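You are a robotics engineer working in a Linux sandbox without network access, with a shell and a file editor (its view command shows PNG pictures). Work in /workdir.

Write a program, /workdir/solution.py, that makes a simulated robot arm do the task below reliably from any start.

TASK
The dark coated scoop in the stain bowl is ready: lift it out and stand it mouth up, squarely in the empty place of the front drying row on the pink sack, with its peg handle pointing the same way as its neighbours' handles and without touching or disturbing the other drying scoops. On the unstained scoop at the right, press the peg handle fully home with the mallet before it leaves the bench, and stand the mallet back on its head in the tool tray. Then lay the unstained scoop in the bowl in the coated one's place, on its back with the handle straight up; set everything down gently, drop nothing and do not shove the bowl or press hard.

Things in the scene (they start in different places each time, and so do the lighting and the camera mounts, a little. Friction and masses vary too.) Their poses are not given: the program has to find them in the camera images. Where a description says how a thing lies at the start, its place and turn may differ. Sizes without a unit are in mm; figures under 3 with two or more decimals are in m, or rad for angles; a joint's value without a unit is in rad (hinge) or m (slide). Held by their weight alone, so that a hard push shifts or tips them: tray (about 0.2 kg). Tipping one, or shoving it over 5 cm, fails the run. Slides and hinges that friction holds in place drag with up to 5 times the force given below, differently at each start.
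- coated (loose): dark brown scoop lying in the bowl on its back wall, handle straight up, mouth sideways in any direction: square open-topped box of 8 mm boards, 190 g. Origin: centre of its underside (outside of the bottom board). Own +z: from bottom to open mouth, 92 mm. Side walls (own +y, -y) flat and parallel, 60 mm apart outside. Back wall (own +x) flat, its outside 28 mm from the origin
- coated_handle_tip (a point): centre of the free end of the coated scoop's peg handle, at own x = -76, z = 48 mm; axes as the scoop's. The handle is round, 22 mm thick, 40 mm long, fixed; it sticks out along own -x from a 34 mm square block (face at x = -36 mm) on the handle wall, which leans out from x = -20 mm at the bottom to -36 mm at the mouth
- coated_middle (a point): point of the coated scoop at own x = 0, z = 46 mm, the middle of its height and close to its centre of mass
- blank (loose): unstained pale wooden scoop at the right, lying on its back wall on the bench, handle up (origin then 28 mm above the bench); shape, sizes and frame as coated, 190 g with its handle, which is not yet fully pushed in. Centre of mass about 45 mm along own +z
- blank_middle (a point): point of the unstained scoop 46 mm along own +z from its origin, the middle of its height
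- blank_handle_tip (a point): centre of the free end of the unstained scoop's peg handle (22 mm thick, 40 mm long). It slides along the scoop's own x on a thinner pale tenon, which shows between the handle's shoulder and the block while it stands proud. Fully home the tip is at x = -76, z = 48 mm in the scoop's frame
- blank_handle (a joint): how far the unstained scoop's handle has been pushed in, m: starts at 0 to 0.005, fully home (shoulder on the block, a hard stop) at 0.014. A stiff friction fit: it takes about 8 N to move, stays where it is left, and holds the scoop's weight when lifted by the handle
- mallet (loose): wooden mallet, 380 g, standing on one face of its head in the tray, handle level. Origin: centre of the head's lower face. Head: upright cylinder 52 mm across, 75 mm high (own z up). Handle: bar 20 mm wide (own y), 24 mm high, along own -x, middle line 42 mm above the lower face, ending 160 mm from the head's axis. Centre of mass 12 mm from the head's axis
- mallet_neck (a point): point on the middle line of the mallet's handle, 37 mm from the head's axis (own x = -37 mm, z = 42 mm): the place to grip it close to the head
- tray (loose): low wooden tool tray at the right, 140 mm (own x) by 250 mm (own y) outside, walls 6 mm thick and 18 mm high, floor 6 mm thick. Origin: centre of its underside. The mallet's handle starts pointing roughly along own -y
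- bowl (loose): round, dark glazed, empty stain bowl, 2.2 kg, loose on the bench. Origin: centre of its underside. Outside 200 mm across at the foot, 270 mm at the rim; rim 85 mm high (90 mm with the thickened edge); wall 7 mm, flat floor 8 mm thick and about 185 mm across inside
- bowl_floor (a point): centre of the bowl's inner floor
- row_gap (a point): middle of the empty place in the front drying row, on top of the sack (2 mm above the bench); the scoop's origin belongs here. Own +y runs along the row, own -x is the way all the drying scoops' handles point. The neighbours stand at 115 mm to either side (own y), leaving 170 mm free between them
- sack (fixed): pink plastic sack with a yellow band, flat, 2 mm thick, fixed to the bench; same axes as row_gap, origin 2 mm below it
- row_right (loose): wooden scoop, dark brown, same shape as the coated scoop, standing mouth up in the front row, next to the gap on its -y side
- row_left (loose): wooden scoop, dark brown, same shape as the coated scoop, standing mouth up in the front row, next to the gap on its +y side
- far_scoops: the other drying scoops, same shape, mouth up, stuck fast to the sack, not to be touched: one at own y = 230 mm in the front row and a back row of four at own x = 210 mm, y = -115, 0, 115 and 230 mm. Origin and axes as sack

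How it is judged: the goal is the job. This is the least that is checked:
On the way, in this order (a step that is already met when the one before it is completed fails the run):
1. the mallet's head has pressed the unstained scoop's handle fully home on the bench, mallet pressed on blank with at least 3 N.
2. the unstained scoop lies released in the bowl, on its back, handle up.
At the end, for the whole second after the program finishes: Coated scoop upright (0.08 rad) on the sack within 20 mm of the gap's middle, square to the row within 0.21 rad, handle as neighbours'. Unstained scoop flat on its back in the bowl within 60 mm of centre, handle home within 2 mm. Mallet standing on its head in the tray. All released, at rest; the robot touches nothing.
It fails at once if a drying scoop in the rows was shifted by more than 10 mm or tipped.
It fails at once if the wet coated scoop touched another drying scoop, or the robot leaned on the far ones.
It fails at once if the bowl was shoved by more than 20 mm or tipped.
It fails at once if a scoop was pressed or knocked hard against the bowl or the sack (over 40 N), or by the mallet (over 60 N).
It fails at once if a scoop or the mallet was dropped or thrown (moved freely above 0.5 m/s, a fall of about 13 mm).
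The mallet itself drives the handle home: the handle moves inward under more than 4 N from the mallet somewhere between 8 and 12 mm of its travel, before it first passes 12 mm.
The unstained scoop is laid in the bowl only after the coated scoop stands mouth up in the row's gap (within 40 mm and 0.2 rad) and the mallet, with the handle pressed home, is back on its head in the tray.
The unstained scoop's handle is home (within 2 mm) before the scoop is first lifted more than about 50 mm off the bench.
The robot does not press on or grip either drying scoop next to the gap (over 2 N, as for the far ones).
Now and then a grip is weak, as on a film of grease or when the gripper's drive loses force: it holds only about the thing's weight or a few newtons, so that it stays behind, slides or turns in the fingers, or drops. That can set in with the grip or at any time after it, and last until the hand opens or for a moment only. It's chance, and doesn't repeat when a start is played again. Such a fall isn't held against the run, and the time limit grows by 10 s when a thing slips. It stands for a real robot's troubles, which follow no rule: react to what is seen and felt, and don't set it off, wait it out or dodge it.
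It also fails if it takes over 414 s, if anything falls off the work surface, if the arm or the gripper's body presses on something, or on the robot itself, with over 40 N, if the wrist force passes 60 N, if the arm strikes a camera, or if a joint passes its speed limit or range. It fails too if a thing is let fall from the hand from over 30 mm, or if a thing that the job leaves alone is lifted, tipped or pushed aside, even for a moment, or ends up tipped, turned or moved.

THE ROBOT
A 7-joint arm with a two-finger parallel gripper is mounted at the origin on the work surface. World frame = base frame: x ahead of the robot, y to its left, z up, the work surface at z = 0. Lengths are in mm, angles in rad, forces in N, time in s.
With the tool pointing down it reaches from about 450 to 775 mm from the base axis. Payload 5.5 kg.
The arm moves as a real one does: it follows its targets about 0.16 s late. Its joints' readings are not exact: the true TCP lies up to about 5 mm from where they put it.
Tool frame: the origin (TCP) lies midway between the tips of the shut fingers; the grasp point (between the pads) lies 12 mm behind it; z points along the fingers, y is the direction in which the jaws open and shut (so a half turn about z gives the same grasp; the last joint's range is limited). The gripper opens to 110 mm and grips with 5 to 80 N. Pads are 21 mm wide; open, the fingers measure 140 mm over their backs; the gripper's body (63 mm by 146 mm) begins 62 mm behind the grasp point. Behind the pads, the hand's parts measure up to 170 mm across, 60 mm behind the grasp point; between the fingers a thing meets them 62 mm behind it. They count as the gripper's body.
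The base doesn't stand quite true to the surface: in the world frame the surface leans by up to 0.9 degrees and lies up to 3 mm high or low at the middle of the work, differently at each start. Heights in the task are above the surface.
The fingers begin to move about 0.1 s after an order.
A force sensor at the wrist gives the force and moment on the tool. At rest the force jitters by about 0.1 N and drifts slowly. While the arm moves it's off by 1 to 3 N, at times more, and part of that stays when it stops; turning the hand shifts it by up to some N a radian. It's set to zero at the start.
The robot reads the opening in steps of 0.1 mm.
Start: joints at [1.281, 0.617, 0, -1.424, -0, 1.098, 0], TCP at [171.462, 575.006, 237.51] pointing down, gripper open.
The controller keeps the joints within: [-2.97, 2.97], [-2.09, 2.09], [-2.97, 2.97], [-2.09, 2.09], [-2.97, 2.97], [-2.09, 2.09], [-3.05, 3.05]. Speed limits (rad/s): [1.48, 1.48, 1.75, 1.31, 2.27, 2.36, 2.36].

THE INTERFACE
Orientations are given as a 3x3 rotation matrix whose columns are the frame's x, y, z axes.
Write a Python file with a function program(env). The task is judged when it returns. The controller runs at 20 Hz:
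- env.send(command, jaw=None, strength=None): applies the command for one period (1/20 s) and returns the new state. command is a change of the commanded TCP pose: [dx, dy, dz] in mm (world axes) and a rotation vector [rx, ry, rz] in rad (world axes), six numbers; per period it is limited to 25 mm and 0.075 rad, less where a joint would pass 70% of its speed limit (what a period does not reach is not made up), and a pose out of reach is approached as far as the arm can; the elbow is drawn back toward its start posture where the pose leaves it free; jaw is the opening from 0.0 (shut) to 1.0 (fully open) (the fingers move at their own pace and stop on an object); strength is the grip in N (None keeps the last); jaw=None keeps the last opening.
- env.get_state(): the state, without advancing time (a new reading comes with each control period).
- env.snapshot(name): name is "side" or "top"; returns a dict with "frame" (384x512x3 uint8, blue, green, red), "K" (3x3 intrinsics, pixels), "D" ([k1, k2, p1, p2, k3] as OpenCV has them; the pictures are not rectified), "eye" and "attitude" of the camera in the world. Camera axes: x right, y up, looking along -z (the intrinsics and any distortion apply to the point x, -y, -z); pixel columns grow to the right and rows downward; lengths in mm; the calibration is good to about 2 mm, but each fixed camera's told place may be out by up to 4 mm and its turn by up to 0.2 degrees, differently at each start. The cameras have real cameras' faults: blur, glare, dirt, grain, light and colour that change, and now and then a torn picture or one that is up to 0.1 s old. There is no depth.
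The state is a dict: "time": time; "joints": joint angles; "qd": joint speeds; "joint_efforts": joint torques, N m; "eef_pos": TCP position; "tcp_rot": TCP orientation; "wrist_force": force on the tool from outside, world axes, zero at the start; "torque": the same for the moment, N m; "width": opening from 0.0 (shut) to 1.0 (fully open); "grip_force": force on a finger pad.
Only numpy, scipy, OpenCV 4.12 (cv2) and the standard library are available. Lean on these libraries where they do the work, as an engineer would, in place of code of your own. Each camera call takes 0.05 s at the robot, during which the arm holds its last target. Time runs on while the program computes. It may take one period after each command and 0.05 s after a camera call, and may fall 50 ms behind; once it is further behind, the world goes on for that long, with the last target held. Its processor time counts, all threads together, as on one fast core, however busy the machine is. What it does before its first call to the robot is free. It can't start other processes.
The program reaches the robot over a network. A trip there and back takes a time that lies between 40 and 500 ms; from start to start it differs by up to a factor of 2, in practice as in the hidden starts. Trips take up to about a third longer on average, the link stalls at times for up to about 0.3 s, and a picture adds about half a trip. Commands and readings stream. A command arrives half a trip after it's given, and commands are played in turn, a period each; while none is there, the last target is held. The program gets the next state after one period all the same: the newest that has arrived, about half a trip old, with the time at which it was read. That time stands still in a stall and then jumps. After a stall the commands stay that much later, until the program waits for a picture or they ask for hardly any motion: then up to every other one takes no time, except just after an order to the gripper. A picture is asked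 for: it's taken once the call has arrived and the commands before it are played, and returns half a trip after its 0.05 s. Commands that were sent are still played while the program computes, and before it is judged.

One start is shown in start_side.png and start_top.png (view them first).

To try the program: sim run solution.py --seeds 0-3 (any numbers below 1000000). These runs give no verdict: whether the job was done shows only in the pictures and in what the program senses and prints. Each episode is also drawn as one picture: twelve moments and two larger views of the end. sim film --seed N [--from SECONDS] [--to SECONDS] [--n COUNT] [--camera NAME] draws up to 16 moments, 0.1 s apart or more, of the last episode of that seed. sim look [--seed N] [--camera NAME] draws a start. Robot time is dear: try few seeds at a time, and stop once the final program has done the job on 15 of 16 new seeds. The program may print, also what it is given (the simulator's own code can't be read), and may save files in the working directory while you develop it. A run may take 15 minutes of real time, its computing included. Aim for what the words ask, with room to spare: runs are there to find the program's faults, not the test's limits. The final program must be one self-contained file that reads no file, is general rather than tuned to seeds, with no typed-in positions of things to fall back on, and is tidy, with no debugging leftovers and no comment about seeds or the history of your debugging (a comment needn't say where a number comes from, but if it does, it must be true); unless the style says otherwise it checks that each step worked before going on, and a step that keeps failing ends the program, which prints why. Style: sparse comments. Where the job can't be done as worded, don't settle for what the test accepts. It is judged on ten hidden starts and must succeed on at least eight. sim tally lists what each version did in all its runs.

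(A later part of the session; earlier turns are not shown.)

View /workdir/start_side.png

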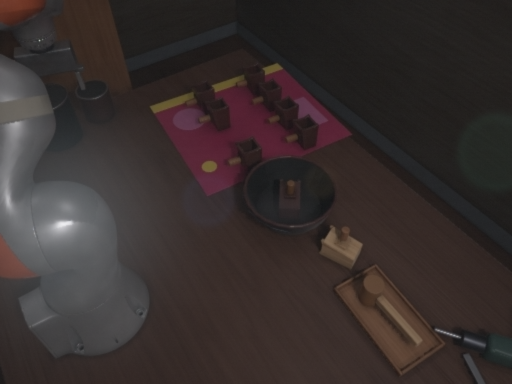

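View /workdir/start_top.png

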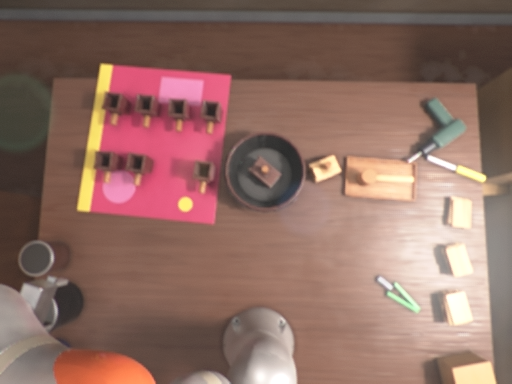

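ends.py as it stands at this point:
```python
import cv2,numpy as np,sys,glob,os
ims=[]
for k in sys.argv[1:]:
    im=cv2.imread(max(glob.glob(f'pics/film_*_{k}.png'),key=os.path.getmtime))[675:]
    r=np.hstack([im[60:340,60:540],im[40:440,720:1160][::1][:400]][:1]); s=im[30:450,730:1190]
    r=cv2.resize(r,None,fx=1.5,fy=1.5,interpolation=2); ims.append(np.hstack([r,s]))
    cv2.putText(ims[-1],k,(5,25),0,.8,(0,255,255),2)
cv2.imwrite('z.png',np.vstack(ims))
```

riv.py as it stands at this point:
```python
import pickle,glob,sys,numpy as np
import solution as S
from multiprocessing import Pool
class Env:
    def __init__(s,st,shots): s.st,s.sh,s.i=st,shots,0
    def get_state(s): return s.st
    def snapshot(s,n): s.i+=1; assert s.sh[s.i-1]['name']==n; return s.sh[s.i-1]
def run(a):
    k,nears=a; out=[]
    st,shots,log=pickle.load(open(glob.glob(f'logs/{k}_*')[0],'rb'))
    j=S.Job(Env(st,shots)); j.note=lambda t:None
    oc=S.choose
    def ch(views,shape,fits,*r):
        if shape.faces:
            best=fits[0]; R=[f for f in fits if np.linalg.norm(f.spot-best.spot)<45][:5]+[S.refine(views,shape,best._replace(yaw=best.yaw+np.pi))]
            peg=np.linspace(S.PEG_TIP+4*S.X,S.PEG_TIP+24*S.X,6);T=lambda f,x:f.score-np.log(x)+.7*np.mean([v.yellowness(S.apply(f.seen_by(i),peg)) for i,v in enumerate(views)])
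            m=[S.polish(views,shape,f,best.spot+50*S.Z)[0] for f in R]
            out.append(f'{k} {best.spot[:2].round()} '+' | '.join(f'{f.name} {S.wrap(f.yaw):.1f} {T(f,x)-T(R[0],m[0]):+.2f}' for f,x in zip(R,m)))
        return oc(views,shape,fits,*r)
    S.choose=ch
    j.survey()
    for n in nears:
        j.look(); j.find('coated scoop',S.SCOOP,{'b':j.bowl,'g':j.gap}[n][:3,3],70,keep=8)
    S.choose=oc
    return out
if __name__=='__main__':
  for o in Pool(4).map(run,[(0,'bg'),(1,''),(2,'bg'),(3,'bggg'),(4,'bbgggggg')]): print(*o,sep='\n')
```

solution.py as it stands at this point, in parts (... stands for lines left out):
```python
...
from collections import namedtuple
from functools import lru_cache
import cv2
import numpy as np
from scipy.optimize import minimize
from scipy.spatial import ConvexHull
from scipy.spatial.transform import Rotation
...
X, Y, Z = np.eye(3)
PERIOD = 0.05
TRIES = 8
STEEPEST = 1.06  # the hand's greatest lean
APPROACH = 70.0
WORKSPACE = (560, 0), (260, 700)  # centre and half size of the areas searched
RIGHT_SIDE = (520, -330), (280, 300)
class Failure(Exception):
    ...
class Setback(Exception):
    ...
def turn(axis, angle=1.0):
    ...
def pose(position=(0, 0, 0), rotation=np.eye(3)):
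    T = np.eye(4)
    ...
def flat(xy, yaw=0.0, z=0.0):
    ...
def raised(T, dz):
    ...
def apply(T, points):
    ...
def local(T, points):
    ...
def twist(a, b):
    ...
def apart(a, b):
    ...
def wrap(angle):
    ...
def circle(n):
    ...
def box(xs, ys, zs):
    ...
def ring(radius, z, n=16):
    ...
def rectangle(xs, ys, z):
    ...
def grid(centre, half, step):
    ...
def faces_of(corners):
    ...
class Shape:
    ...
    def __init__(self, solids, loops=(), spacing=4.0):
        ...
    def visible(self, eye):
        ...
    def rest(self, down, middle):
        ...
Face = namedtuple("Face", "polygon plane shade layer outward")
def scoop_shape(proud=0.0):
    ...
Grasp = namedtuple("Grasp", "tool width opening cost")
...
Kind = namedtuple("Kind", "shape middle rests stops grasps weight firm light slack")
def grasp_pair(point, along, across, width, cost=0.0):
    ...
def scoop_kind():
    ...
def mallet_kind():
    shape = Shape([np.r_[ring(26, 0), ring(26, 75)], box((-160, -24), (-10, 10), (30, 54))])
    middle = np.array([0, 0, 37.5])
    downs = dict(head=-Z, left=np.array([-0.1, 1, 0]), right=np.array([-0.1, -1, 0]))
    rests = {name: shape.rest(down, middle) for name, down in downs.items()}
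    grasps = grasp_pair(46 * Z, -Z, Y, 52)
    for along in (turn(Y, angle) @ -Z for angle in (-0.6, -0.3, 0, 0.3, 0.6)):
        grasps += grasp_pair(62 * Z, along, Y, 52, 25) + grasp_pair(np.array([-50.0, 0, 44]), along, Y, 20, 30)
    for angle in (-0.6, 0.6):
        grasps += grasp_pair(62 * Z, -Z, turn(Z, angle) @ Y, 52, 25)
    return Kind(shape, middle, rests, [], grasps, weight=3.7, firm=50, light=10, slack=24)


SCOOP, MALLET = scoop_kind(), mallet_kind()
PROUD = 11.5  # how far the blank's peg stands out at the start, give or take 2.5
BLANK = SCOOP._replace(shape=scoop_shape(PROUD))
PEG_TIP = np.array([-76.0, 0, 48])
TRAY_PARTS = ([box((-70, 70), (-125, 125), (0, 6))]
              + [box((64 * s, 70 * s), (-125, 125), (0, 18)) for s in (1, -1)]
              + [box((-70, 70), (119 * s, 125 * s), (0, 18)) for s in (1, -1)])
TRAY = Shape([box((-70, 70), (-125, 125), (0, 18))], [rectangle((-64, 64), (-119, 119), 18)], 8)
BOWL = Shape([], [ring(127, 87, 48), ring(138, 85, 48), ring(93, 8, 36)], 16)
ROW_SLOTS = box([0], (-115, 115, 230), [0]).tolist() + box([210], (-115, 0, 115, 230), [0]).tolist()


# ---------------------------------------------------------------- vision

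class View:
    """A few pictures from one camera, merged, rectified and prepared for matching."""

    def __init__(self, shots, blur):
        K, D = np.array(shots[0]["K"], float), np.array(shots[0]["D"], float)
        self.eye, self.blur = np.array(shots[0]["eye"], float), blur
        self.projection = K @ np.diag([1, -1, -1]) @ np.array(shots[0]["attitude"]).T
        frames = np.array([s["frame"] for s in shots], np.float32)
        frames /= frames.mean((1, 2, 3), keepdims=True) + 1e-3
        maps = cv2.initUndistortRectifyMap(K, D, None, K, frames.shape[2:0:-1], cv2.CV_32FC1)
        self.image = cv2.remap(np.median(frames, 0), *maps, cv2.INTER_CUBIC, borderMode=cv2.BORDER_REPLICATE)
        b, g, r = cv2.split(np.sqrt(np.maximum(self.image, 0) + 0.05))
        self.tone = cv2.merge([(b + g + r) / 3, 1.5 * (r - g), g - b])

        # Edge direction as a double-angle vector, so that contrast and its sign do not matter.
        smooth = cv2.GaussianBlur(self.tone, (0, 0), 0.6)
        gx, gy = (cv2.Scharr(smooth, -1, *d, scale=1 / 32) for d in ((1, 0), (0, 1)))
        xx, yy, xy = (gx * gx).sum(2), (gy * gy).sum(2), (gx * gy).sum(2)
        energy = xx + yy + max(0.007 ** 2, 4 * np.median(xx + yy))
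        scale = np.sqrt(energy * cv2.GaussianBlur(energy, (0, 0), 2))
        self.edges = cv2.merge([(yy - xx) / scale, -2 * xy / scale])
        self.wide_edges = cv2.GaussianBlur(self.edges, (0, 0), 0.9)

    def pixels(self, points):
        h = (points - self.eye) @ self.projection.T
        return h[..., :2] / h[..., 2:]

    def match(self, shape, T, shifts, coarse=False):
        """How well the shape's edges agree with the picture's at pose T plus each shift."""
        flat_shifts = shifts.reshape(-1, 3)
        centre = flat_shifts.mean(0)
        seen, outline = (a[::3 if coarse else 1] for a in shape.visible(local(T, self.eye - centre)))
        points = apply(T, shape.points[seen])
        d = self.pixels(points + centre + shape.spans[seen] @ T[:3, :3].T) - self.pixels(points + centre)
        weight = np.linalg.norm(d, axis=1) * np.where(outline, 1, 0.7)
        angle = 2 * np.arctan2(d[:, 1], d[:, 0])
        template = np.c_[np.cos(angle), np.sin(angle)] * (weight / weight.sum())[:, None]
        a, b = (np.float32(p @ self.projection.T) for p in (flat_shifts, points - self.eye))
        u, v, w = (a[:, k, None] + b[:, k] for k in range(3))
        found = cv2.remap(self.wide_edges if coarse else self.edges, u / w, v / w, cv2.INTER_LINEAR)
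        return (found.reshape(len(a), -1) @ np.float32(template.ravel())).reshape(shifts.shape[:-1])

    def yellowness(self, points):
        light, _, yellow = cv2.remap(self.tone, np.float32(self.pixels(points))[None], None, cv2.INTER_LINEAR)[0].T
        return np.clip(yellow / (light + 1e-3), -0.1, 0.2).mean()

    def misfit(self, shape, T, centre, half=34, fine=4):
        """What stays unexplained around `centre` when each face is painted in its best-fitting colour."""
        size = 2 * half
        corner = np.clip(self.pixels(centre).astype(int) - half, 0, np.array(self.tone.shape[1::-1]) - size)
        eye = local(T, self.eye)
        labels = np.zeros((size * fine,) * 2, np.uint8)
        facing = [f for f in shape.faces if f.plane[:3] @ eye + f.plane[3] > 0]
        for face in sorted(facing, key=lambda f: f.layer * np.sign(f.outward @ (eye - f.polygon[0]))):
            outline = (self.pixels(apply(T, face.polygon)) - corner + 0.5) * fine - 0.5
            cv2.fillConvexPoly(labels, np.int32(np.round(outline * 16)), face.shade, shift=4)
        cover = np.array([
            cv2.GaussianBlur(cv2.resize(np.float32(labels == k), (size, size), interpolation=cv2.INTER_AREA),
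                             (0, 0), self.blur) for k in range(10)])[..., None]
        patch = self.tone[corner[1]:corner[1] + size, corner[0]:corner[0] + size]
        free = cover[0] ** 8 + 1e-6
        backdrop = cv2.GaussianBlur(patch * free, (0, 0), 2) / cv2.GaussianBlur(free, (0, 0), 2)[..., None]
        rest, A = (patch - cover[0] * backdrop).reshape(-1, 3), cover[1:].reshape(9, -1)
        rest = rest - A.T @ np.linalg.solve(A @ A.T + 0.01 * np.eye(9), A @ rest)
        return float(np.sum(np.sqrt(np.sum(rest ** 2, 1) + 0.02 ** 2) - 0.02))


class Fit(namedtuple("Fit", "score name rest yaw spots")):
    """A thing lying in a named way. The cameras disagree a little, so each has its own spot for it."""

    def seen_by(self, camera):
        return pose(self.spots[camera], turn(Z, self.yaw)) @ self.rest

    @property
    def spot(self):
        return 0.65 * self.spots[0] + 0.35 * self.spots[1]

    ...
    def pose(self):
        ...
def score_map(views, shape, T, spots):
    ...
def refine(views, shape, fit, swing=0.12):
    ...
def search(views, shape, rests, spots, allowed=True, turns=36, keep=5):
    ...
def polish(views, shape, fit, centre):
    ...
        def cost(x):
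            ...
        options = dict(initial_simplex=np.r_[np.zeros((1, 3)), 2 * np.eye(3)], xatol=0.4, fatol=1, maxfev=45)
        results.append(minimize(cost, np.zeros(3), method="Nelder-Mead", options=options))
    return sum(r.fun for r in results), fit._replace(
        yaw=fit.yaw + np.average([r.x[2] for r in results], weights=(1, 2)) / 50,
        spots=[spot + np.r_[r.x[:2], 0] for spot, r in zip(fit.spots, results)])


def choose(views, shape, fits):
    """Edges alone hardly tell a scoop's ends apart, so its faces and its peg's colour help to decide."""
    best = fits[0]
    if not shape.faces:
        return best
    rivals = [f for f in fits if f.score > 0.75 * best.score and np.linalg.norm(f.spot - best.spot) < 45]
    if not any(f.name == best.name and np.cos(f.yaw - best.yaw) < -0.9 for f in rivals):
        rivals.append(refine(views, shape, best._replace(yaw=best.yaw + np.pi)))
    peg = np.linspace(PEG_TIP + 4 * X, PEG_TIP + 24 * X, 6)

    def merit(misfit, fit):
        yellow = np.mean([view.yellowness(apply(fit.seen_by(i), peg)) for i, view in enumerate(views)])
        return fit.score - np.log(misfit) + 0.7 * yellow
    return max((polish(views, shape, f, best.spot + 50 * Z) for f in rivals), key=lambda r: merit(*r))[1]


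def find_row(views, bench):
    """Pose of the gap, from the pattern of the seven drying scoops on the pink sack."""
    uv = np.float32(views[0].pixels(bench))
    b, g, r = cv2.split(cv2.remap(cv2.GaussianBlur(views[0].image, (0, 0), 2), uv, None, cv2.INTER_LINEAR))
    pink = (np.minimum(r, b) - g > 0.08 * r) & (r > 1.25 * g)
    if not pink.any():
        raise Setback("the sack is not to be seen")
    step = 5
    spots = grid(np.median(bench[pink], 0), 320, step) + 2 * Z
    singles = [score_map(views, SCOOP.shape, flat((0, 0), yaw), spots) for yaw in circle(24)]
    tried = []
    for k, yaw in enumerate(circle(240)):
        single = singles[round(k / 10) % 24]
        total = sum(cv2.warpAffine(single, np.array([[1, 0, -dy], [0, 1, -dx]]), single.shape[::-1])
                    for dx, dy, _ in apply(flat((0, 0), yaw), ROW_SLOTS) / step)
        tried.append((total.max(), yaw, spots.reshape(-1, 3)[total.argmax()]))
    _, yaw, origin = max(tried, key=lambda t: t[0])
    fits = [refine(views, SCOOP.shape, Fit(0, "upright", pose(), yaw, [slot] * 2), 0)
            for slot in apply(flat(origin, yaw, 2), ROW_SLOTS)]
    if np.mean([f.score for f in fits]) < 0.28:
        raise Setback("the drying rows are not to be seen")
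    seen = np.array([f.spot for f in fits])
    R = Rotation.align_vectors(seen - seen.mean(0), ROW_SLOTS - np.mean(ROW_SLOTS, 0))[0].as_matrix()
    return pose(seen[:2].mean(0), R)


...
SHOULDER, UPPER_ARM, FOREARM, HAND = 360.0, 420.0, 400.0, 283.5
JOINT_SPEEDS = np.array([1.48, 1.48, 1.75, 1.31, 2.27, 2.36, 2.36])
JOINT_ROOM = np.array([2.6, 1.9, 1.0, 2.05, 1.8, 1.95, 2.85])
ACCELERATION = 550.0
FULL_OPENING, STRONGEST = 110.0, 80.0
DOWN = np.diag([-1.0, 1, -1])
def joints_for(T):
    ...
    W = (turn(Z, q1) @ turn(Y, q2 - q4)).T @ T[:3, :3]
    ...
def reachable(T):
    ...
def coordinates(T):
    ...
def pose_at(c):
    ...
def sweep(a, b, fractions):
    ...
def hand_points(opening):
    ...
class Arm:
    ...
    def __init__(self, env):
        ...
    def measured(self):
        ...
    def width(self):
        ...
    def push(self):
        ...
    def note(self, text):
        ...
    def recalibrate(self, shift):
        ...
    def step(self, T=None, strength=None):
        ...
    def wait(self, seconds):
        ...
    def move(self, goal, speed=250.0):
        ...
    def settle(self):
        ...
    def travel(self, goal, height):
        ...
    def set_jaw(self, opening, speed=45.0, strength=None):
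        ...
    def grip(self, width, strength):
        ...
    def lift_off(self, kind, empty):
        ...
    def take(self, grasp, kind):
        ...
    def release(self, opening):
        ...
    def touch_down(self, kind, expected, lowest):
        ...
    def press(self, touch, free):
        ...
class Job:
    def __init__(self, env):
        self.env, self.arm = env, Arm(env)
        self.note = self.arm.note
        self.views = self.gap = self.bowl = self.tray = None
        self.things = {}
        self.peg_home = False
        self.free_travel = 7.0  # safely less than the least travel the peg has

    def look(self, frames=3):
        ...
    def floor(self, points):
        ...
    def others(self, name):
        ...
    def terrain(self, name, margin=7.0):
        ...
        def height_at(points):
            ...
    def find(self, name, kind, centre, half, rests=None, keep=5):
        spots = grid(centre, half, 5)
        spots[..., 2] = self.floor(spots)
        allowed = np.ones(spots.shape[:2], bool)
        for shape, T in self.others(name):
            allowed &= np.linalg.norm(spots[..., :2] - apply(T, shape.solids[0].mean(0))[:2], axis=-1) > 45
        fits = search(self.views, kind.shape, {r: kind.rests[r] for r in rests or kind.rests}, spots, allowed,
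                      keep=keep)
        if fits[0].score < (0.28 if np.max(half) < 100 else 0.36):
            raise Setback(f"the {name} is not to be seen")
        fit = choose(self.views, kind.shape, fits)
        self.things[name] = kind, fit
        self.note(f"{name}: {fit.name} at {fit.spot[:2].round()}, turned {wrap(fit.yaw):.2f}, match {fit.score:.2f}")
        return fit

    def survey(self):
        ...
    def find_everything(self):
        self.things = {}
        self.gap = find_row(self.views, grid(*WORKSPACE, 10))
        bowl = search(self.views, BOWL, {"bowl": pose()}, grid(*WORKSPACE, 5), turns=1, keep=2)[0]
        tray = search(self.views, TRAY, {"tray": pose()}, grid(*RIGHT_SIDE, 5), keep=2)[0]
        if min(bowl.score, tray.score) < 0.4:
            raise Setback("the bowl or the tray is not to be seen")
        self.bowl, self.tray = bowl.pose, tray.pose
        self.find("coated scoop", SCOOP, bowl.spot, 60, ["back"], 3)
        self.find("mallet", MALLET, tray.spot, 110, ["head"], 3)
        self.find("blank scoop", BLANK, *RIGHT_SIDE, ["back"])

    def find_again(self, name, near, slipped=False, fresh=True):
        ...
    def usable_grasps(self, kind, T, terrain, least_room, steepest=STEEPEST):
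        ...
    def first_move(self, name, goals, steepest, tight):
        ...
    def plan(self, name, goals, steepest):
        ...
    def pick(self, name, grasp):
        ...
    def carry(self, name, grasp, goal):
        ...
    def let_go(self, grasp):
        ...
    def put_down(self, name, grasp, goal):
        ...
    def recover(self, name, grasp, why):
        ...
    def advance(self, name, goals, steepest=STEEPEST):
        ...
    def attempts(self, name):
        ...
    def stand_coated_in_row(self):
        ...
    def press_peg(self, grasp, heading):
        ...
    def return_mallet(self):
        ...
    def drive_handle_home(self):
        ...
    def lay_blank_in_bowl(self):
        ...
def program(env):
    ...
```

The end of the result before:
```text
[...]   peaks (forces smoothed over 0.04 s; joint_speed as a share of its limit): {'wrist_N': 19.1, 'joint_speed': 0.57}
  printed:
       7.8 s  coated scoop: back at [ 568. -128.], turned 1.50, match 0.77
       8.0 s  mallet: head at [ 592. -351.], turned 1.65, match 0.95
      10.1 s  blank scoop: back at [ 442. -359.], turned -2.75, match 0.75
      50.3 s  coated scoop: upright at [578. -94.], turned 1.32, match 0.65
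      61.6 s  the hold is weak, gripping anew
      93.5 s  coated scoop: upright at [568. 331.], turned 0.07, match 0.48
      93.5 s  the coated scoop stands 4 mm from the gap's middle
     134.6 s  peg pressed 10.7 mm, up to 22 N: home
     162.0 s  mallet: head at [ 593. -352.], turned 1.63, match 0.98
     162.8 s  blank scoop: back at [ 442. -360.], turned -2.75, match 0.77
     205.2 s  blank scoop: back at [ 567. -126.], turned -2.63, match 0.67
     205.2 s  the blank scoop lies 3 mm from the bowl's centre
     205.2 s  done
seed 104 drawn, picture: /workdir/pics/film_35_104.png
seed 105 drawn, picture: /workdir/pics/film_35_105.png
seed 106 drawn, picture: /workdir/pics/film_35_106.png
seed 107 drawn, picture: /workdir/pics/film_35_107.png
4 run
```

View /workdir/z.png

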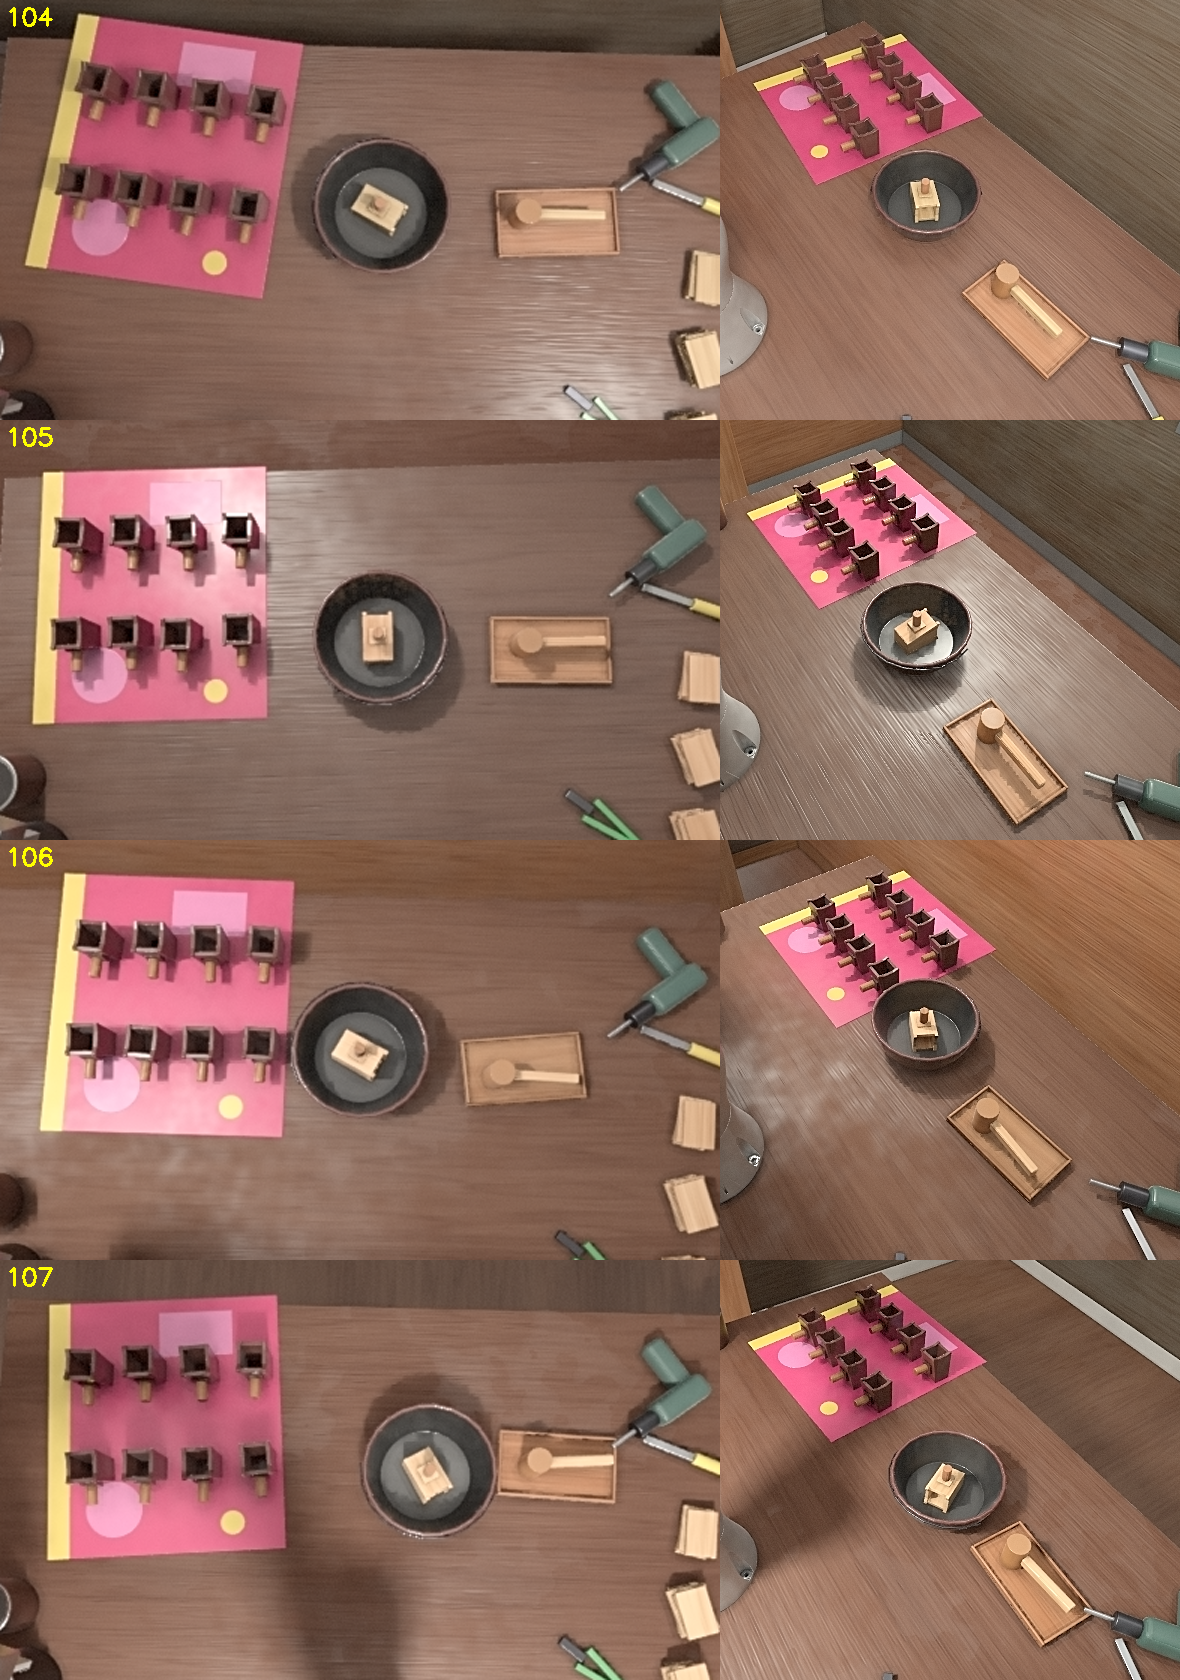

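```bash
cd /workdir; sim run solution.py --seeds 108-111; python3 ends.py 108 109 110 111
```

View /workdir/z.png

```text
seed 108: ran (200.43 s, 9.04 s of it while the program computed)
  peaks (forces smoothed over 0.04 s; joint_speed as a share of its limit): {'wrist_N': 19.99, 'joint_speed': 0.5}
  printed:
       6.9 s  coated scoop: back at [642. -38.], turned 1.80, match 0.68
       7.0 s  mallet: head at [ 551. -361.], turned 1.55, match 1.01
       8.4 s  blank scoop: back at [ 382. -313.], turned 1.24, match 0.82
      45.6 s  coated scoop: upright at [654. -12.], turned 1.31, match 0.60
      83.1 s  coated scoop: upright at [586. 358.], turned -0.06, match 0.53
      83.1 s  the coated scoop stands 9 mm from the gap's middle
     130.7 s  peg pressed 13.4 mm, up to 23 N: home
     157.7 s  mallet: head at [ 554. -362.], turned 1.53, match 1.00
     158.6 s  blank scoop: back at [ 382. -313.], turned 1.25, match 0.81
     199.0 s  blank scoop: back at [639. -40.], turned 1.06, match 0.71
     199.0 s  the blank scoop lies 4 mm from the bowl's centre
     199.0 s  done
seed 109: ran (201.81 s, 8.51 s of it while the program computed)
  peaks (forces smoothed over 0.04 s; joint_speed as a share of its limit): {'wrist_N': 22.72, 'joint_speed': 0.51}
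  printed:
       6.8 s  coated scoop: back at [645.  13.], turned -1.14, match 0.72
       6.9 s  mallet: head at [ 528. -354.], turned 1.62, match 0.95
       8.6 s  blank scoop: back at [ 385. -341.], turned 0.36, match 0.70
      45.0 s  coated scoop: upright at [658. -11.], turned -1.29, match 0.63
      86.2 s  coated scoop: upright at [569. 359.], turned -0.04, match 0.48
      86.2 s  the coated scoop stands 2 mm from the gap's middle
     127.2 s  peg pressed 9.9 mm, up to 23 N: home
     156.2 s  mallet: head at [ 531. -354.], turned 1.60, match 0.98
     157.0 s  blank scoop: back at [ 387. -350.], turned 0.36, match 0.71
     200.4 s  blank scoop: back at [642.  23.], turned 0.53, match 0.83
     200.4 s  the blank scoop lies 11 mm from the bowl's centre
     200.4 s  done
seed 110: ran (252.42 s, 10.25 s of it while the program computed)
  peaks (forces smoothed over 0.04 s; joint_speed as a share of its limit): {'wrist_N': 22.58, 'joint_speed': 0.48}
  printed:
       9.1 s  coated scoop: back at [636.  19.], turned 2.93, match 0.68
       9.4 s  mallet: head at [ 560. -343.], turned 1.47, match 0.81
      10.8 s  blank scoop: back at [ 492. -161.], turned -0.69, match 0.75
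      48.3 s  coated scoop: back at [656.  11.], turned 2.61, match 0.67
      91.0 s  coated scoop: upright at [641.  47.], turned 1.60, match 0.61
     130.6 s  coated scoop: upright at [583. 339.], turned 0.00, match 0.53
     130.6 s  the coated scoop stands 4 mm from the gap's middle
     178.7 s  peg pressed 12.3 mm, up to 24 N: home
     210.3 s  mallet: head at [ 562. -344.], turned 1.46, match 0.83
     210.9 s  blank scoop: back at [ 491. -161.], turned -0.71, match 0.74
     250.8 s  blank scoop: back at [638.  23.], turned -0.51, match 0.76
     250.8 s  the blank scoop lies 3 mm from the bowl's centre
     250.8 s  done
seed 111: ran (203.38 s, 8.63 s of it while the program computed)
  peaks (forces smoothed over 0.04 s; joint_speed as a share of its limit): {'wrist_N': 20.82, 'joint_speed': 0.5}
  printed:
       8.0 s  coated scoop: back at [572. -17.], turned -2.07, match 0.70
       8.2 s  mallet: head at [ 626. -286.], turned 1.61, match 0.96
       9.5 s  blank scoop: back at [ 486. -218.], turned -1.90, match 0.77
      50.2 s  coated scoop: upright at [578. -46.], turned -1.55, match 0.66
      91.5 s  coated scoop: upright at [453. 293.], turned 0.05, match 0.54
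      91.5 s  the coated scoop stands 3 mm from the gap's middle
     130.9 s  peg pressed 9.8 mm, up to 23 N: home
     159.3 s  mallet: head at [ 628. -286.], turned 1.60, match 0.98
     160.3 s  blank scoop: back at [ 486. -218.], turned -1.89, match 0.77
     201.9 s  blank scoop: back at [573. -17.], turned -2.10, match 0.67
     201.9 s  the blank scoop lies 1 mm from the bowl's centre
     201.9 s  done
seed 108 drawn, picture: /workdir/pics/film_39_108.png
seed 109 drawn, picture: /workdir/pics/film_39_109.png
seed 110 drawn, picture: /workdir/pics/film_39_110.png
seed 111 drawn, picture: /workdir/pics/film_39_111.png
4 run
```

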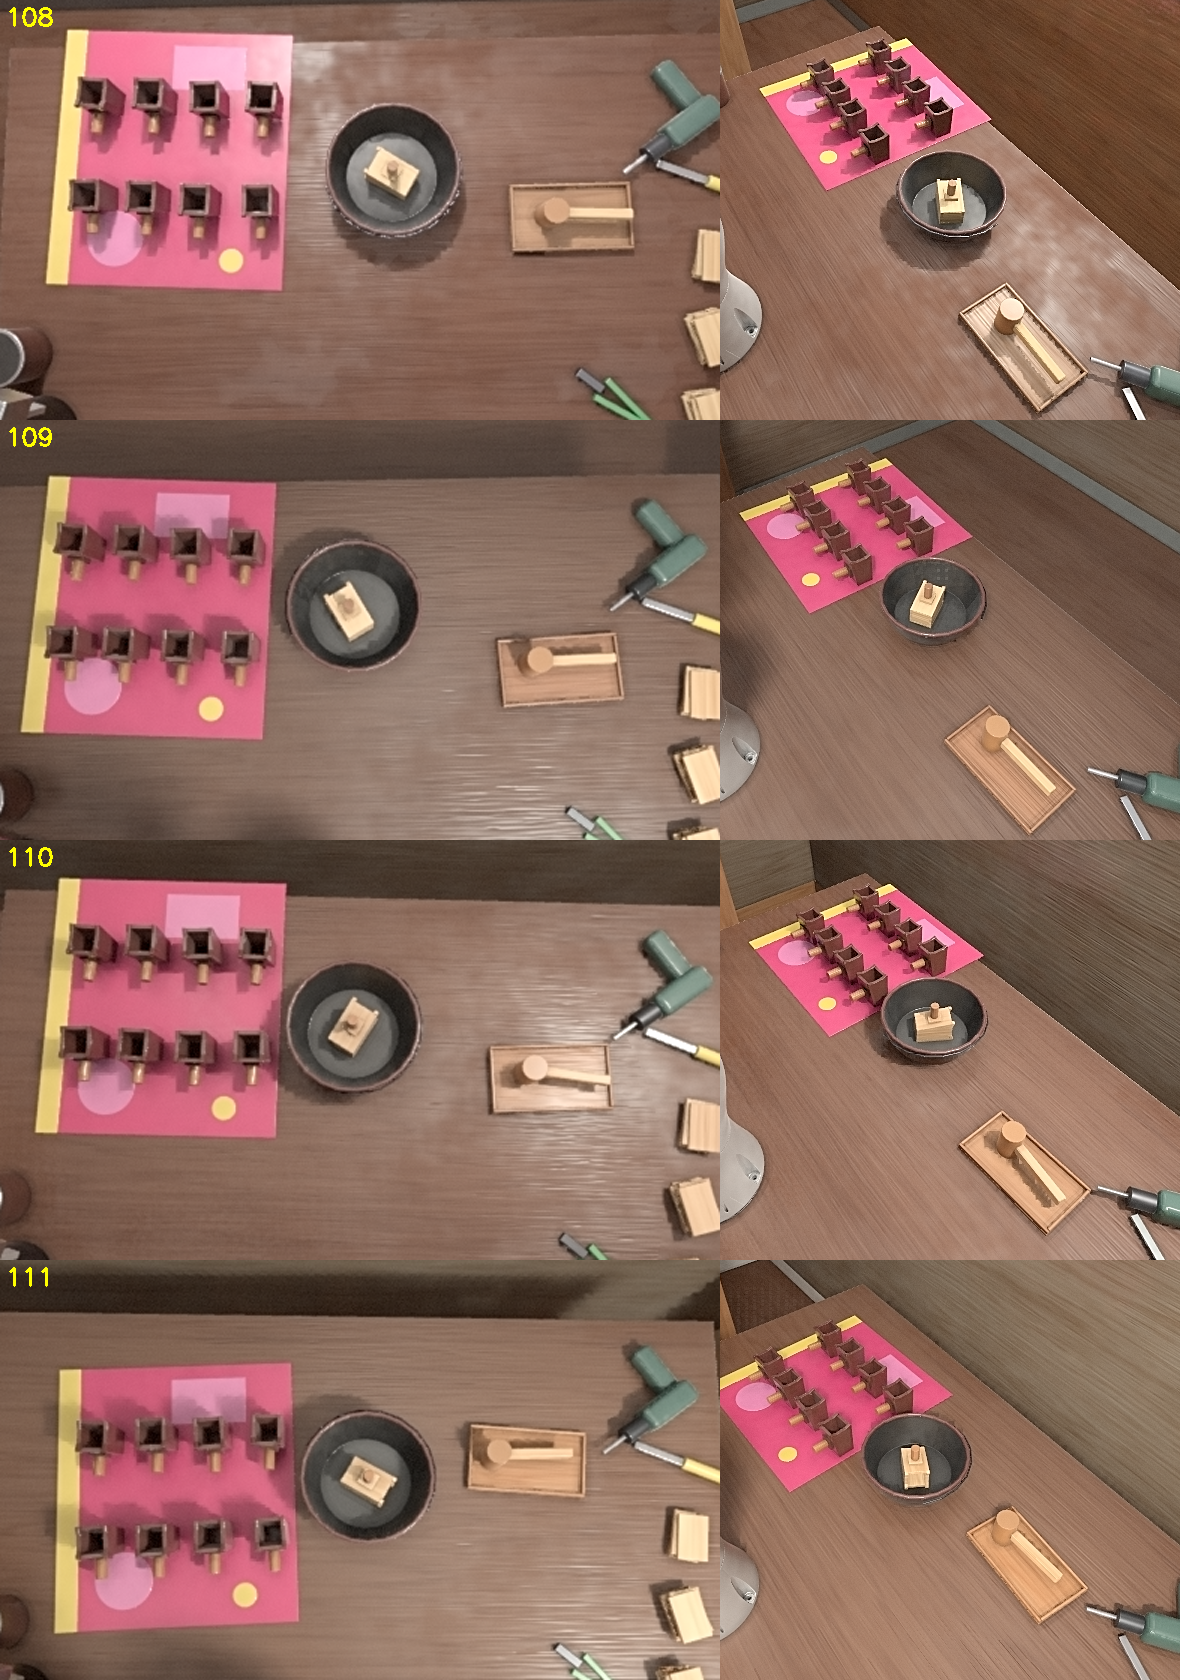

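```bash
cd /workdir; cp solution.py v1.py; (cat solution.py wrap.py; echo "Job.stand_coated_in_row=lambda s:None; Job.lay_blank_in_bowl=lambda s:[s.look() for _ in range(3)]") > dev.py; sim run dev.py --seeds 109-109 | tail -9; cat > dis.py.txt <<'E'
E
rm dis.py.txt; cat > agree.py <<'E'
import pickle,glob,sys,numpy as np
import solution as S
from multiprocessing import Pool
from riv import Env
def run(k):
    st,shots,log=pickle.load(open(glob.glob(f'logs/{k}_*')[0],'rb'))
    j=S.Job(Env(st,shots)); j.note=lambda t:None; j.survey()
    d=lambda f:(f.spots[1]-f.spots[0])[:2].round().astype(int)
    o=f'{k} '+' '.join(f'{n[:4]}{d(f)}' for n,(_,f) in j.things.items())+' |'
    b=j.things['blank scoop'][1]; n=(len(shots)-8)//6
    for i in range(n):
        j.look()
        r=[]
        for K in (S.BLANK,S.SCOOP):
            try: r.append(j.find('blank scoop',K,b.spot,30,['back'],keep=8))
            except S.Setback: pass
        if r:
            f=r[-1] if len(r)==1 or r[1].score>r[0].score or k==17 else r[0]
            if f.score>.45: o+=f' {(f.spot-b.spot)[:2].round().astype(int)}d{d(f)}'
    return o
if __name__=='__main__': print(*Pool(4).map(run,[0,2,3,4,5,6,7,8,10,17]),sep='\n')
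E
OMP_NUM_THREADS=1 python3 agree.py
```

```text
       6.6 s  mallet: head at [ 528. -354.], turned 1.62, match 0.95
       7.8 s  blank scoop: back at [ 385. -341.], turned 0.36, match 0.70
      48.9 s  peg pressed 9.9 mm, up to 23 N: home
      78.0 s  mallet: head at [ 535. -355.], turned 1.58, match 0.98
      78.7 s  blank scoop: back at [ 386. -341.], turned 0.36, match 0.71
      88.3 s  done
    /workdir/logs/17_350_24.pkl
seed 109 drawn, picture: /workdir/pics/film_40_109.png
1 run
0 coat[-3 -1] mall[-4 -2] blan[-4 -1] | [0 0]d[-4 -2] [0 0]d[-5 -1] [0 0]d[-4 -1]
2 coat[-3 -1] mall[-4 -2] blan[-4 -1] | [0 0]d[-4 -1] [0 0]d[-5 -1] [0 0]d[-4 -1]
3 coat[ 2 -2] mall[0 1] blan[0 0] | [0 0]d[0 0] [0 0]d[0 0] [0 0]d[0 0] [0 0]d[0 1] [0 1]d[ 0 -1]
4 coat[6 2] mall[4 0] blan[3 0] | [-1  0]d[3 0] [0 0]d[2 0] [0 0]d[2 0] [0 0]d[2 0] [-1  0]d[3 0] [0 0]d[2 0] [0 0]d[2 0] [0 0]d[2 0]
5 coat[3 1] mall[ 2 -4] blan[ 0 -2] | [0 0]d[ 0 -2] [0 0]d[ 0 -2] [0 0]d[ 0 -2] [0 0]d[ 0 -2]
6 coat[-1  2] mall[-2  2] blan[-2  3] | [0 0]d[-2  3] [0 0]d[-3  3] [0 0]d[-3  3] [0 0]d[-2  3]
7 coat[ 0 -2] mall[ 0 -2] blan[ 1 -4] | [ 0 -2]d[ 1 -1] [0 0]d[ 1 -3] [ 0 -2]d[0 0] [ 0 -1]d[ 1 -3]
8 coat[2 5] mall[0 4] blan[1 6] | [1 0]d[-1  6] [1 0]d[0 5] [1 0]d[0 5] [0 0]d[1 5]
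10 coat[ 0 -9] mall[  0 -10] blan[ 0 -7] | [0 1]d[ 0 -8] [0 0]d[-1 -7]
17 coat[4 8] mall[ 4 11] blan[3 6] | [ 0 -1]d[3 7] [ 0 -1]d[3 8] [ 0 -1]d[3 8] [0 0]d[4 7]
```

```bash
cd /workdir; python3 - <<'E'
s=open('solution.py').read()
def rep(a,b):
    global s
    assert s.count(a)==1,(s.count(a),a); s=s.replace(a,b)
rep('''def choose(views, shape, fits):
    """Edges alone hardly tell a scoop's ends apart, so its faces and its peg's colour help to decide."""
''','''def choose(views, shape, fits, usual_split):
    """Edges alone hardly tell a scoop's ends apart, so its faces and its peg's colour help to decide.

    A fit whose two spots are split in an unusual way has locked on to the wrong edges in one picture.
    """
''')
rep('''        return fit.score - np.log(misfit) + 0.7 * yellow
    return max((polish(views, shape, f, best.spot + 50 * Z) for f in rivals), key=lambda r: merit(*r))[1]
''','''        return fit.score - np.log(misfit) + 0.7 * yellow - 0.03 * oddness(fit)

    def oddness(fit):
        return max(np.linalg.norm(fit.split - usual_split) - 7, 0)

    def winner(entries):
        return max((polish(views, shape, f, best.spot + 50 * Z) for f in entries), key=lambda r: merit(*r))[1]

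    fit = winner(rivals)
    if oddness(fit):
        top, side = fit.spots
        fit = winner([fit._replace(spots=spots) for spots in ([top, top + usual_split], [side - usual_split, side])])
    return fit
''')
rep('''    @property
    def spot(self):''','''    @property
    def split(self):
        return (self.spots[1] - self.spots[0]) * (1, 1, 0)

    @property
    def spot(self):''')
rep("choose(self.views, kind.shape, fits)","choose(self.views, kind.shape, fits, self.split)")
rep("self.views = self.gap = self.bowl = self.tray = None","self.views = self.gap = self.bowl = self.tray = self.split = None")
rep('''        self.find("coated scoop", SCOOP, bowl.spot, 60, ["back"], 3)
        self.find("mallet", MALLET, tray.spot, 110, ["head"], 3)
''','''        mallet = self.find("mallet", MALLET, tray.spot, 110, ["head"], 3)
        self.split = np.median([bowl.split, tray.split, mallet.split], 0)
        self.find("coated scoop", SCOOP, bowl.spot, 60, ["back"], 3)
''')
open('solution.py','w').write(s)
E
cat > agree.py <<'E'
import pickle,glob,sys,numpy as np,importlib
S=importlib.import_module(sys.argv[1])
from multiprocessing import Pool
from riv import Env
def run(a):
    k,first,last=a
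    st,shots,log=pickle.load(open(glob.glob(f'logs/{k}_*')[0],'rb'))
    j=S.Job(Env(st,shots)); j.note=lambda t:None; j.survey()
    b=j.things['blank scoop'][1]; out=[]
    for i in range(first,last):
      for f in range(3):
        g=shots[8+6*i:14+6*i]; j.views=[S.View([g[f]],1.1),S.View([g[3+f]],.6)]
        for K in (S.SCOOP,S.BLANK):
            r=j.find('blank scoop',K,b.spot+[f,-f,0],60,['back'],keep=8); out.append(int(round(np.linalg.norm(r.spot-b.spot))))
    return k,getattr(j,'split',None),[(f.spots[1]-f.spots[0])[:2].round().tolist() for _,f in j.things.values()],out
if __name__=='__main__': print(*Pool(4).map(run,[(17,0,4),(2,0,3),(3,0,3),(4,0,3),(5,0,4),(6,0,4),(7,0,4),(8,0,4),(10,0,2)]),sep='\n')
E
for m in v1 solution; do OMP_NUM_THREADS=1 python3 agree.py $m; done
```

```text
(17, None, [[4.0, 8.0], [4.0, 11.0], [0.0, 20.0]], [1, 1, 1, 2, 2, 2, 2, 1, 1, 1, 1, 1, 1, 1, 2, 1, 2, 2, 1, 2, 1, 2, 10, 10])
(2, None, [[-3.0, -1.0], [-4.0, -2.0], [-4.0, -1.0]], [0, 0, 1, 0, 0, 0, 1, 0, 1, 0, 0, 0, 0, 0, 0, 0, 0, 0])
(3, None, [[2.0, -2.0], [0.0, 1.0], [0.0, 1.0]], [0, 0, 0, 0, 0, 0, 1, 0, 0, 0, 0, 0, 0, 0, 0, 0, 0, 0])
(4, None, [[6.0, 2.0], [4.0, 0.0], [2.0, -0.0]], [0, 2, 0, 0, 0, 1, 0, 0, 0, 0, 0, 0, 0, 1, 0, 0, 0, 0])
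(5, None, [[3.0, 1.0], [2.0, -4.0], [0.0, -2.0]], [0, 0, 0, 0, 0, 0, 0, 0, 0, 0, 0, 0, 0, 0, 0, 0, 0, 0, 1, 1, 0, 0, 0, 0])
(6, None, [[-1.0, 2.0], [-2.0, 2.0], [-3.0, 2.0]], [0, 0, 1, 0, 0, 1, 0, 0, 1, 1, 0, 0, 0, 0, 0, 1, 0, 0, 0, 0, 1, 0, 0, 0])
(7, None, [[0.0, -2.0], [0.0, -2.0], [0.0, -4.0]], [3, 2, 2, 0, 2, 1, 2, 0, 1, 1, 0, 0, 0, 0, 3, 3, 3, 3, 0, 1, 1, 0, 1, 1])
(8, None, [[2.0, 5.0], [0.0, 4.0], [1.0, 5.0]], [1, 1, 0, 1, 1, 1, 2, 1, 0, 1, 0, 1, 1, 1, 1, 1, 1, 1, 0, 0, 0, 1, 1, 1])
(10, None, [[-0.0, -9.0], [0.0, -10.0], [-1.0, -7.0]], [0, 1, 1, 1, 0, 1, 0, 0, 0, 1, 0, 0])
(17, array([ 4., 13.,  0.]), [[4.0, 11.0], [4.0, 8.0], [4.0, 5.0]], [1, 1, 1, 1, 2, 2, 2, 1, 1, 1, 1, 1, 1, 1, 2, 1, 2, 2, 2, 1, 1, 1, 1, 1])
(2, array([-3.5, -1. ,  0. ]), [[-4.0, -2.0], [-3.0, -1.0], [-4.0, -1.0]], [0, 0, 1, 0, 0, 0, 1, 0, 1, 0, 0, 0, 0, 0, 0, 0, 0, 0])
(3, array([0., 2., 0.]), [[0.0, 1.0], [2.0, -2.0], [0.0, 1.0]], [0, 0, 0, 0, 0, 0, 1, 0, 0, 0, 0, 0, 0, 0, 0, 0, 0, 0])
(4, array([3.5, 1. , 0. ]), [[4.0, 0.0], [6.0, 2.0], [2.0, -0.0]], [0, 2, 0, 0, 0, 1, 0, 0, 0, 0, 0, 0, 0, 1, 0, 0, 0, 0])
(5, array([ 2. , -3.5,  0. ]), [[2.0, -4.0], [3.0, 1.0], [0.0, -2.0]], [0, 0, 0, 0, 0, 0, 0, 0, 0, 0, 0, 0, 0, 0, 0, 0, 0, 0, 1, 1, 0, 0, 0, 0])
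(6, array([1., 4., 0.]), [[-2.0, 2.0], [-1.0, 2.0], [-3.0, 2.0]], [0, 0, 1, 0, 0, 1, 0, 0, 1, 1, 0, 0, 0, 0, 0, 1, 0, 0, 0, 0, 1, 0, 0, 0])
(7, array([ 0.5, -1.5,  0. ]), [[0.0, -2.0], [0.0, -2.0], [0.0, -4.0]], [3, 2, 2, 0, 2, 1, 2, 0, 1, 1, 0, 0, 0, 0, 3, 3, 3, 3, 0, 1, 1, 0, 1, 1])
(8, array([0.5, 5. , 0. ]), [[0.0, 4.0], [2.0, 5.0], [1.0, 5.0]], [1, 1, 0, 1, 1, 1, 2, 1, 0, 1, 0, 1, 1, 1, 1, 1, 1, 1, 0, 0, 0, 1, 1, 1])
(10, array([ 0. , -6.5,  0. ]), [[0.0, -10.0], [-0.0, -9.0], [-1.0, -7.0]], [0, 1, 1, 1, 0, 1, 0, 0, 0, 1, 0, 0])
```

```bash
cd /workdir; python3 - <<'E'
s=open('solution.py').read()
a=s.index("        return fit.score - np.log(misfit) + 0.7"); b=s.index("def find_row")
s=s[:a]+'''        oddness = max(np.linalg.norm(fit.split - usual_split) - 7, 0)
        return fit.score - np.log(misfit) + 0.7 * yellow - 0.03 * oddness

    def polished(entries):
        return [polish(views, shape, f, best.spot + 50 * Z) for f in entries]

    first = max(polished(rivals), key=lambda r: merit(*r))
    top, side = first[1].spots
    restarts = [first[1]._replace(spots=s) for s in ([top, top + usual_split], [side - usual_split, side])]
    return max([first] + polished(restarts), key=lambda r: merit(*r))[1]


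'''+s[b:]
s=s.replace("A fit whose two spots are split in an unusual way has locked on to the wrong edges in one picture.","One picture may lock on to the wrong edges, so the winner is also restarted from each camera's spot alone.")
open('solution.py','w').write(s)
E
OMP_NUM_THREADS=1 python3 agree.py solution | cut -c1-170; cat > reg2.py <<'E'
import pickle,glob,numpy as np,v1,solution
from multiprocessing import Pool
from riv import Env
def run(a):
    k,nears=a; st,shots,log=pickle.load(open(glob.glob(f'logs/{k}_*')[0],'rb')); R=[]
    for S in (v1,solution):
        j=S.Job(Env(st,shots)); j.note=lambda t:None; j.survey(); r=[j.things[n][1] for n in ('coated scoop','blank scoop')]
        for n in nears:
            j.look(); r.append(j.find('coated scoop',S.SCOOP,{'b':j.bowl[:3,3],'g':j.gap[:3,3],'f':(342,208)}[n],70,keep=8))
        R.append(r)
    return k,[f"{b.name}{'' if a.name==b.name else '!!'} {np.linalg.norm(a.spot-b.spot):.0f}/{S.wrap(a.yaw-b.yaw):.2f}" for a,b in zip(*R)]
print(*Pool(4).map(run,[(0,'bg'),(3,'bggg'),(4,'bbgggg'),(5,'bbg'),(6,'bbg'),(7,'bbg'),(8,'bbg'),(10,'bg'),(12,'bfbbg')]),sep='\n')
E
OMP_NUM_THREADS=1 python3 reg2.py; awk 'length>120' solution.py
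```

```text
(17, array([ 4., 13.,  0.]), [[4.0, 11.0], [5.0, 8.0], [3.0, 5.0]], [1, 1, 1, 1, 2, 1, 1, 1, 1, 2, 1, 1, 1, 1, 1, 0, 1, 1, 0, 1, 0, 0, 9, 1])
(2, array([-3.5, -1. ,  0. ]), [[-4.0, -2.0], [-3.0, -1.0], [-4.0, -1.0]], [1, 0, 0, 0, 0, 0, 0, 0, 0, 0, 0, 0, 0, 0, 0, 0, 0, 0])
(3, array([0., 2., 0.]), [[0.0, 1.0], [0.0, -1.0], [0.0, 0.0]], [0, 0, 0, 0, 0, 0, 0, 0, 1, 0, 0, 0, 0, 0, 0, 0, 0, 0])
(4, array([3.5, 1. , 0. ]), [[4.0, 0.0], [6.0, 2.0], [3.0, -0.0]], [0, 1, 1, 0, 0, 1, 1, 0, 1, 0, 1, 0, 0, 0, 1, 0, 1, 0])
(5, array([ 2. , -3.5,  0. ]), [[2.0, -4.0], [2.0, 1.0], [-0.0, -2.0]], [0, 0, 0, 0, 1, 1, 0, 0, 0, 0, 1, 0, 1, 0, 1, 0, 0, 0, 1, 1, 1, 0, 0, 0])
(6, array([1., 4., 0.]), [[-2.0, 2.0], [-1.0, 2.0], [-3.0, 2.0]], [0, 0, 0, 0, 0, 0, 0, 0, 0, 0, 0, 0, 0, 1, 0, 0, 0, 0, 0, 0, 0, 0, 0, 0])
(7, array([ 0.5, -1.5,  0. ]), [[0.0, -2.0], [0.0, -3.0], [0.0, -3.0]], [2, 1, 0, 1, 1, 1, 1, 0, 1, 1, 0, 1, 0, 0, 3, 4, 4, 3, 1, 1, 1, 0, 1, 1])
(8, array([0.5, 5. , 0. ]), [[0.0, 4.0], [2.0, 4.0], [1.0, 5.0]], [0, 1, 1, 1, 1, 1, 1, 1, 0, 0, 1, 1, 1, 1, 0, 1, 1, 0, 0, 0, 0, 1, 0, 0])
(10, array([ 0. , -6.5,  0. ]), [[0.0, -10.0], [0.0, -9.0], [-1.0, -7.0]], [0, 0, 1, 1, 0, 0, 0, 0, 0, 0, 0, 0])
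(0, ['back 0/0.00', 'back 0/0.00', 'heel 0/0.00', 'upright 0/0.00'])
(3, ['back 1/-0.01', 'back 0/0.01', 'upright 0/-0.01', 'upright 0/0.00', 'upright 0/-0.02', 'upright 0/-0.01'])
(4, ['back 0/0.00', 'back 0/0.00', 'back 0/0.00', 'upright 0/-0.02', 'upright 1/0.01', 'heel 1/-0.00', 'upright 0/0.00', 'upright 0/-0.00'])
(5, ['back 0/-0.01', 'back 0/-0.00', 'back 0/0.00', 'upright 0/0.00', 'upright 1/0.03'])
(6, ['back 0/0.00', 'back 0/0.01', 'back 0/0.01', 'upright 0/0.00', 'upright 0/0.02'])
(7, ['back 0/-0.00', 'back 0/0.00', 'back 0/-0.01', 'upright 0/-0.00', 'upright 0/-0.00'])
(8, ['back 0/0.00', 'back 0/-0.00', 'back 1/0.01', 'upright 0/0.00', 'upright 0/0.00'])
(10, ['back 0/0.01', 'back 0/-0.00', 'upright 0/0.00', 'upright 0/0.00'])
(12, ['back 0/0.00', 'back 0/-0.01', 'upright 0/-0.01', 'right 1/0.00', 'back 1/0.01', 'upright 0/0.00', 'upright 0/0.00'])
```

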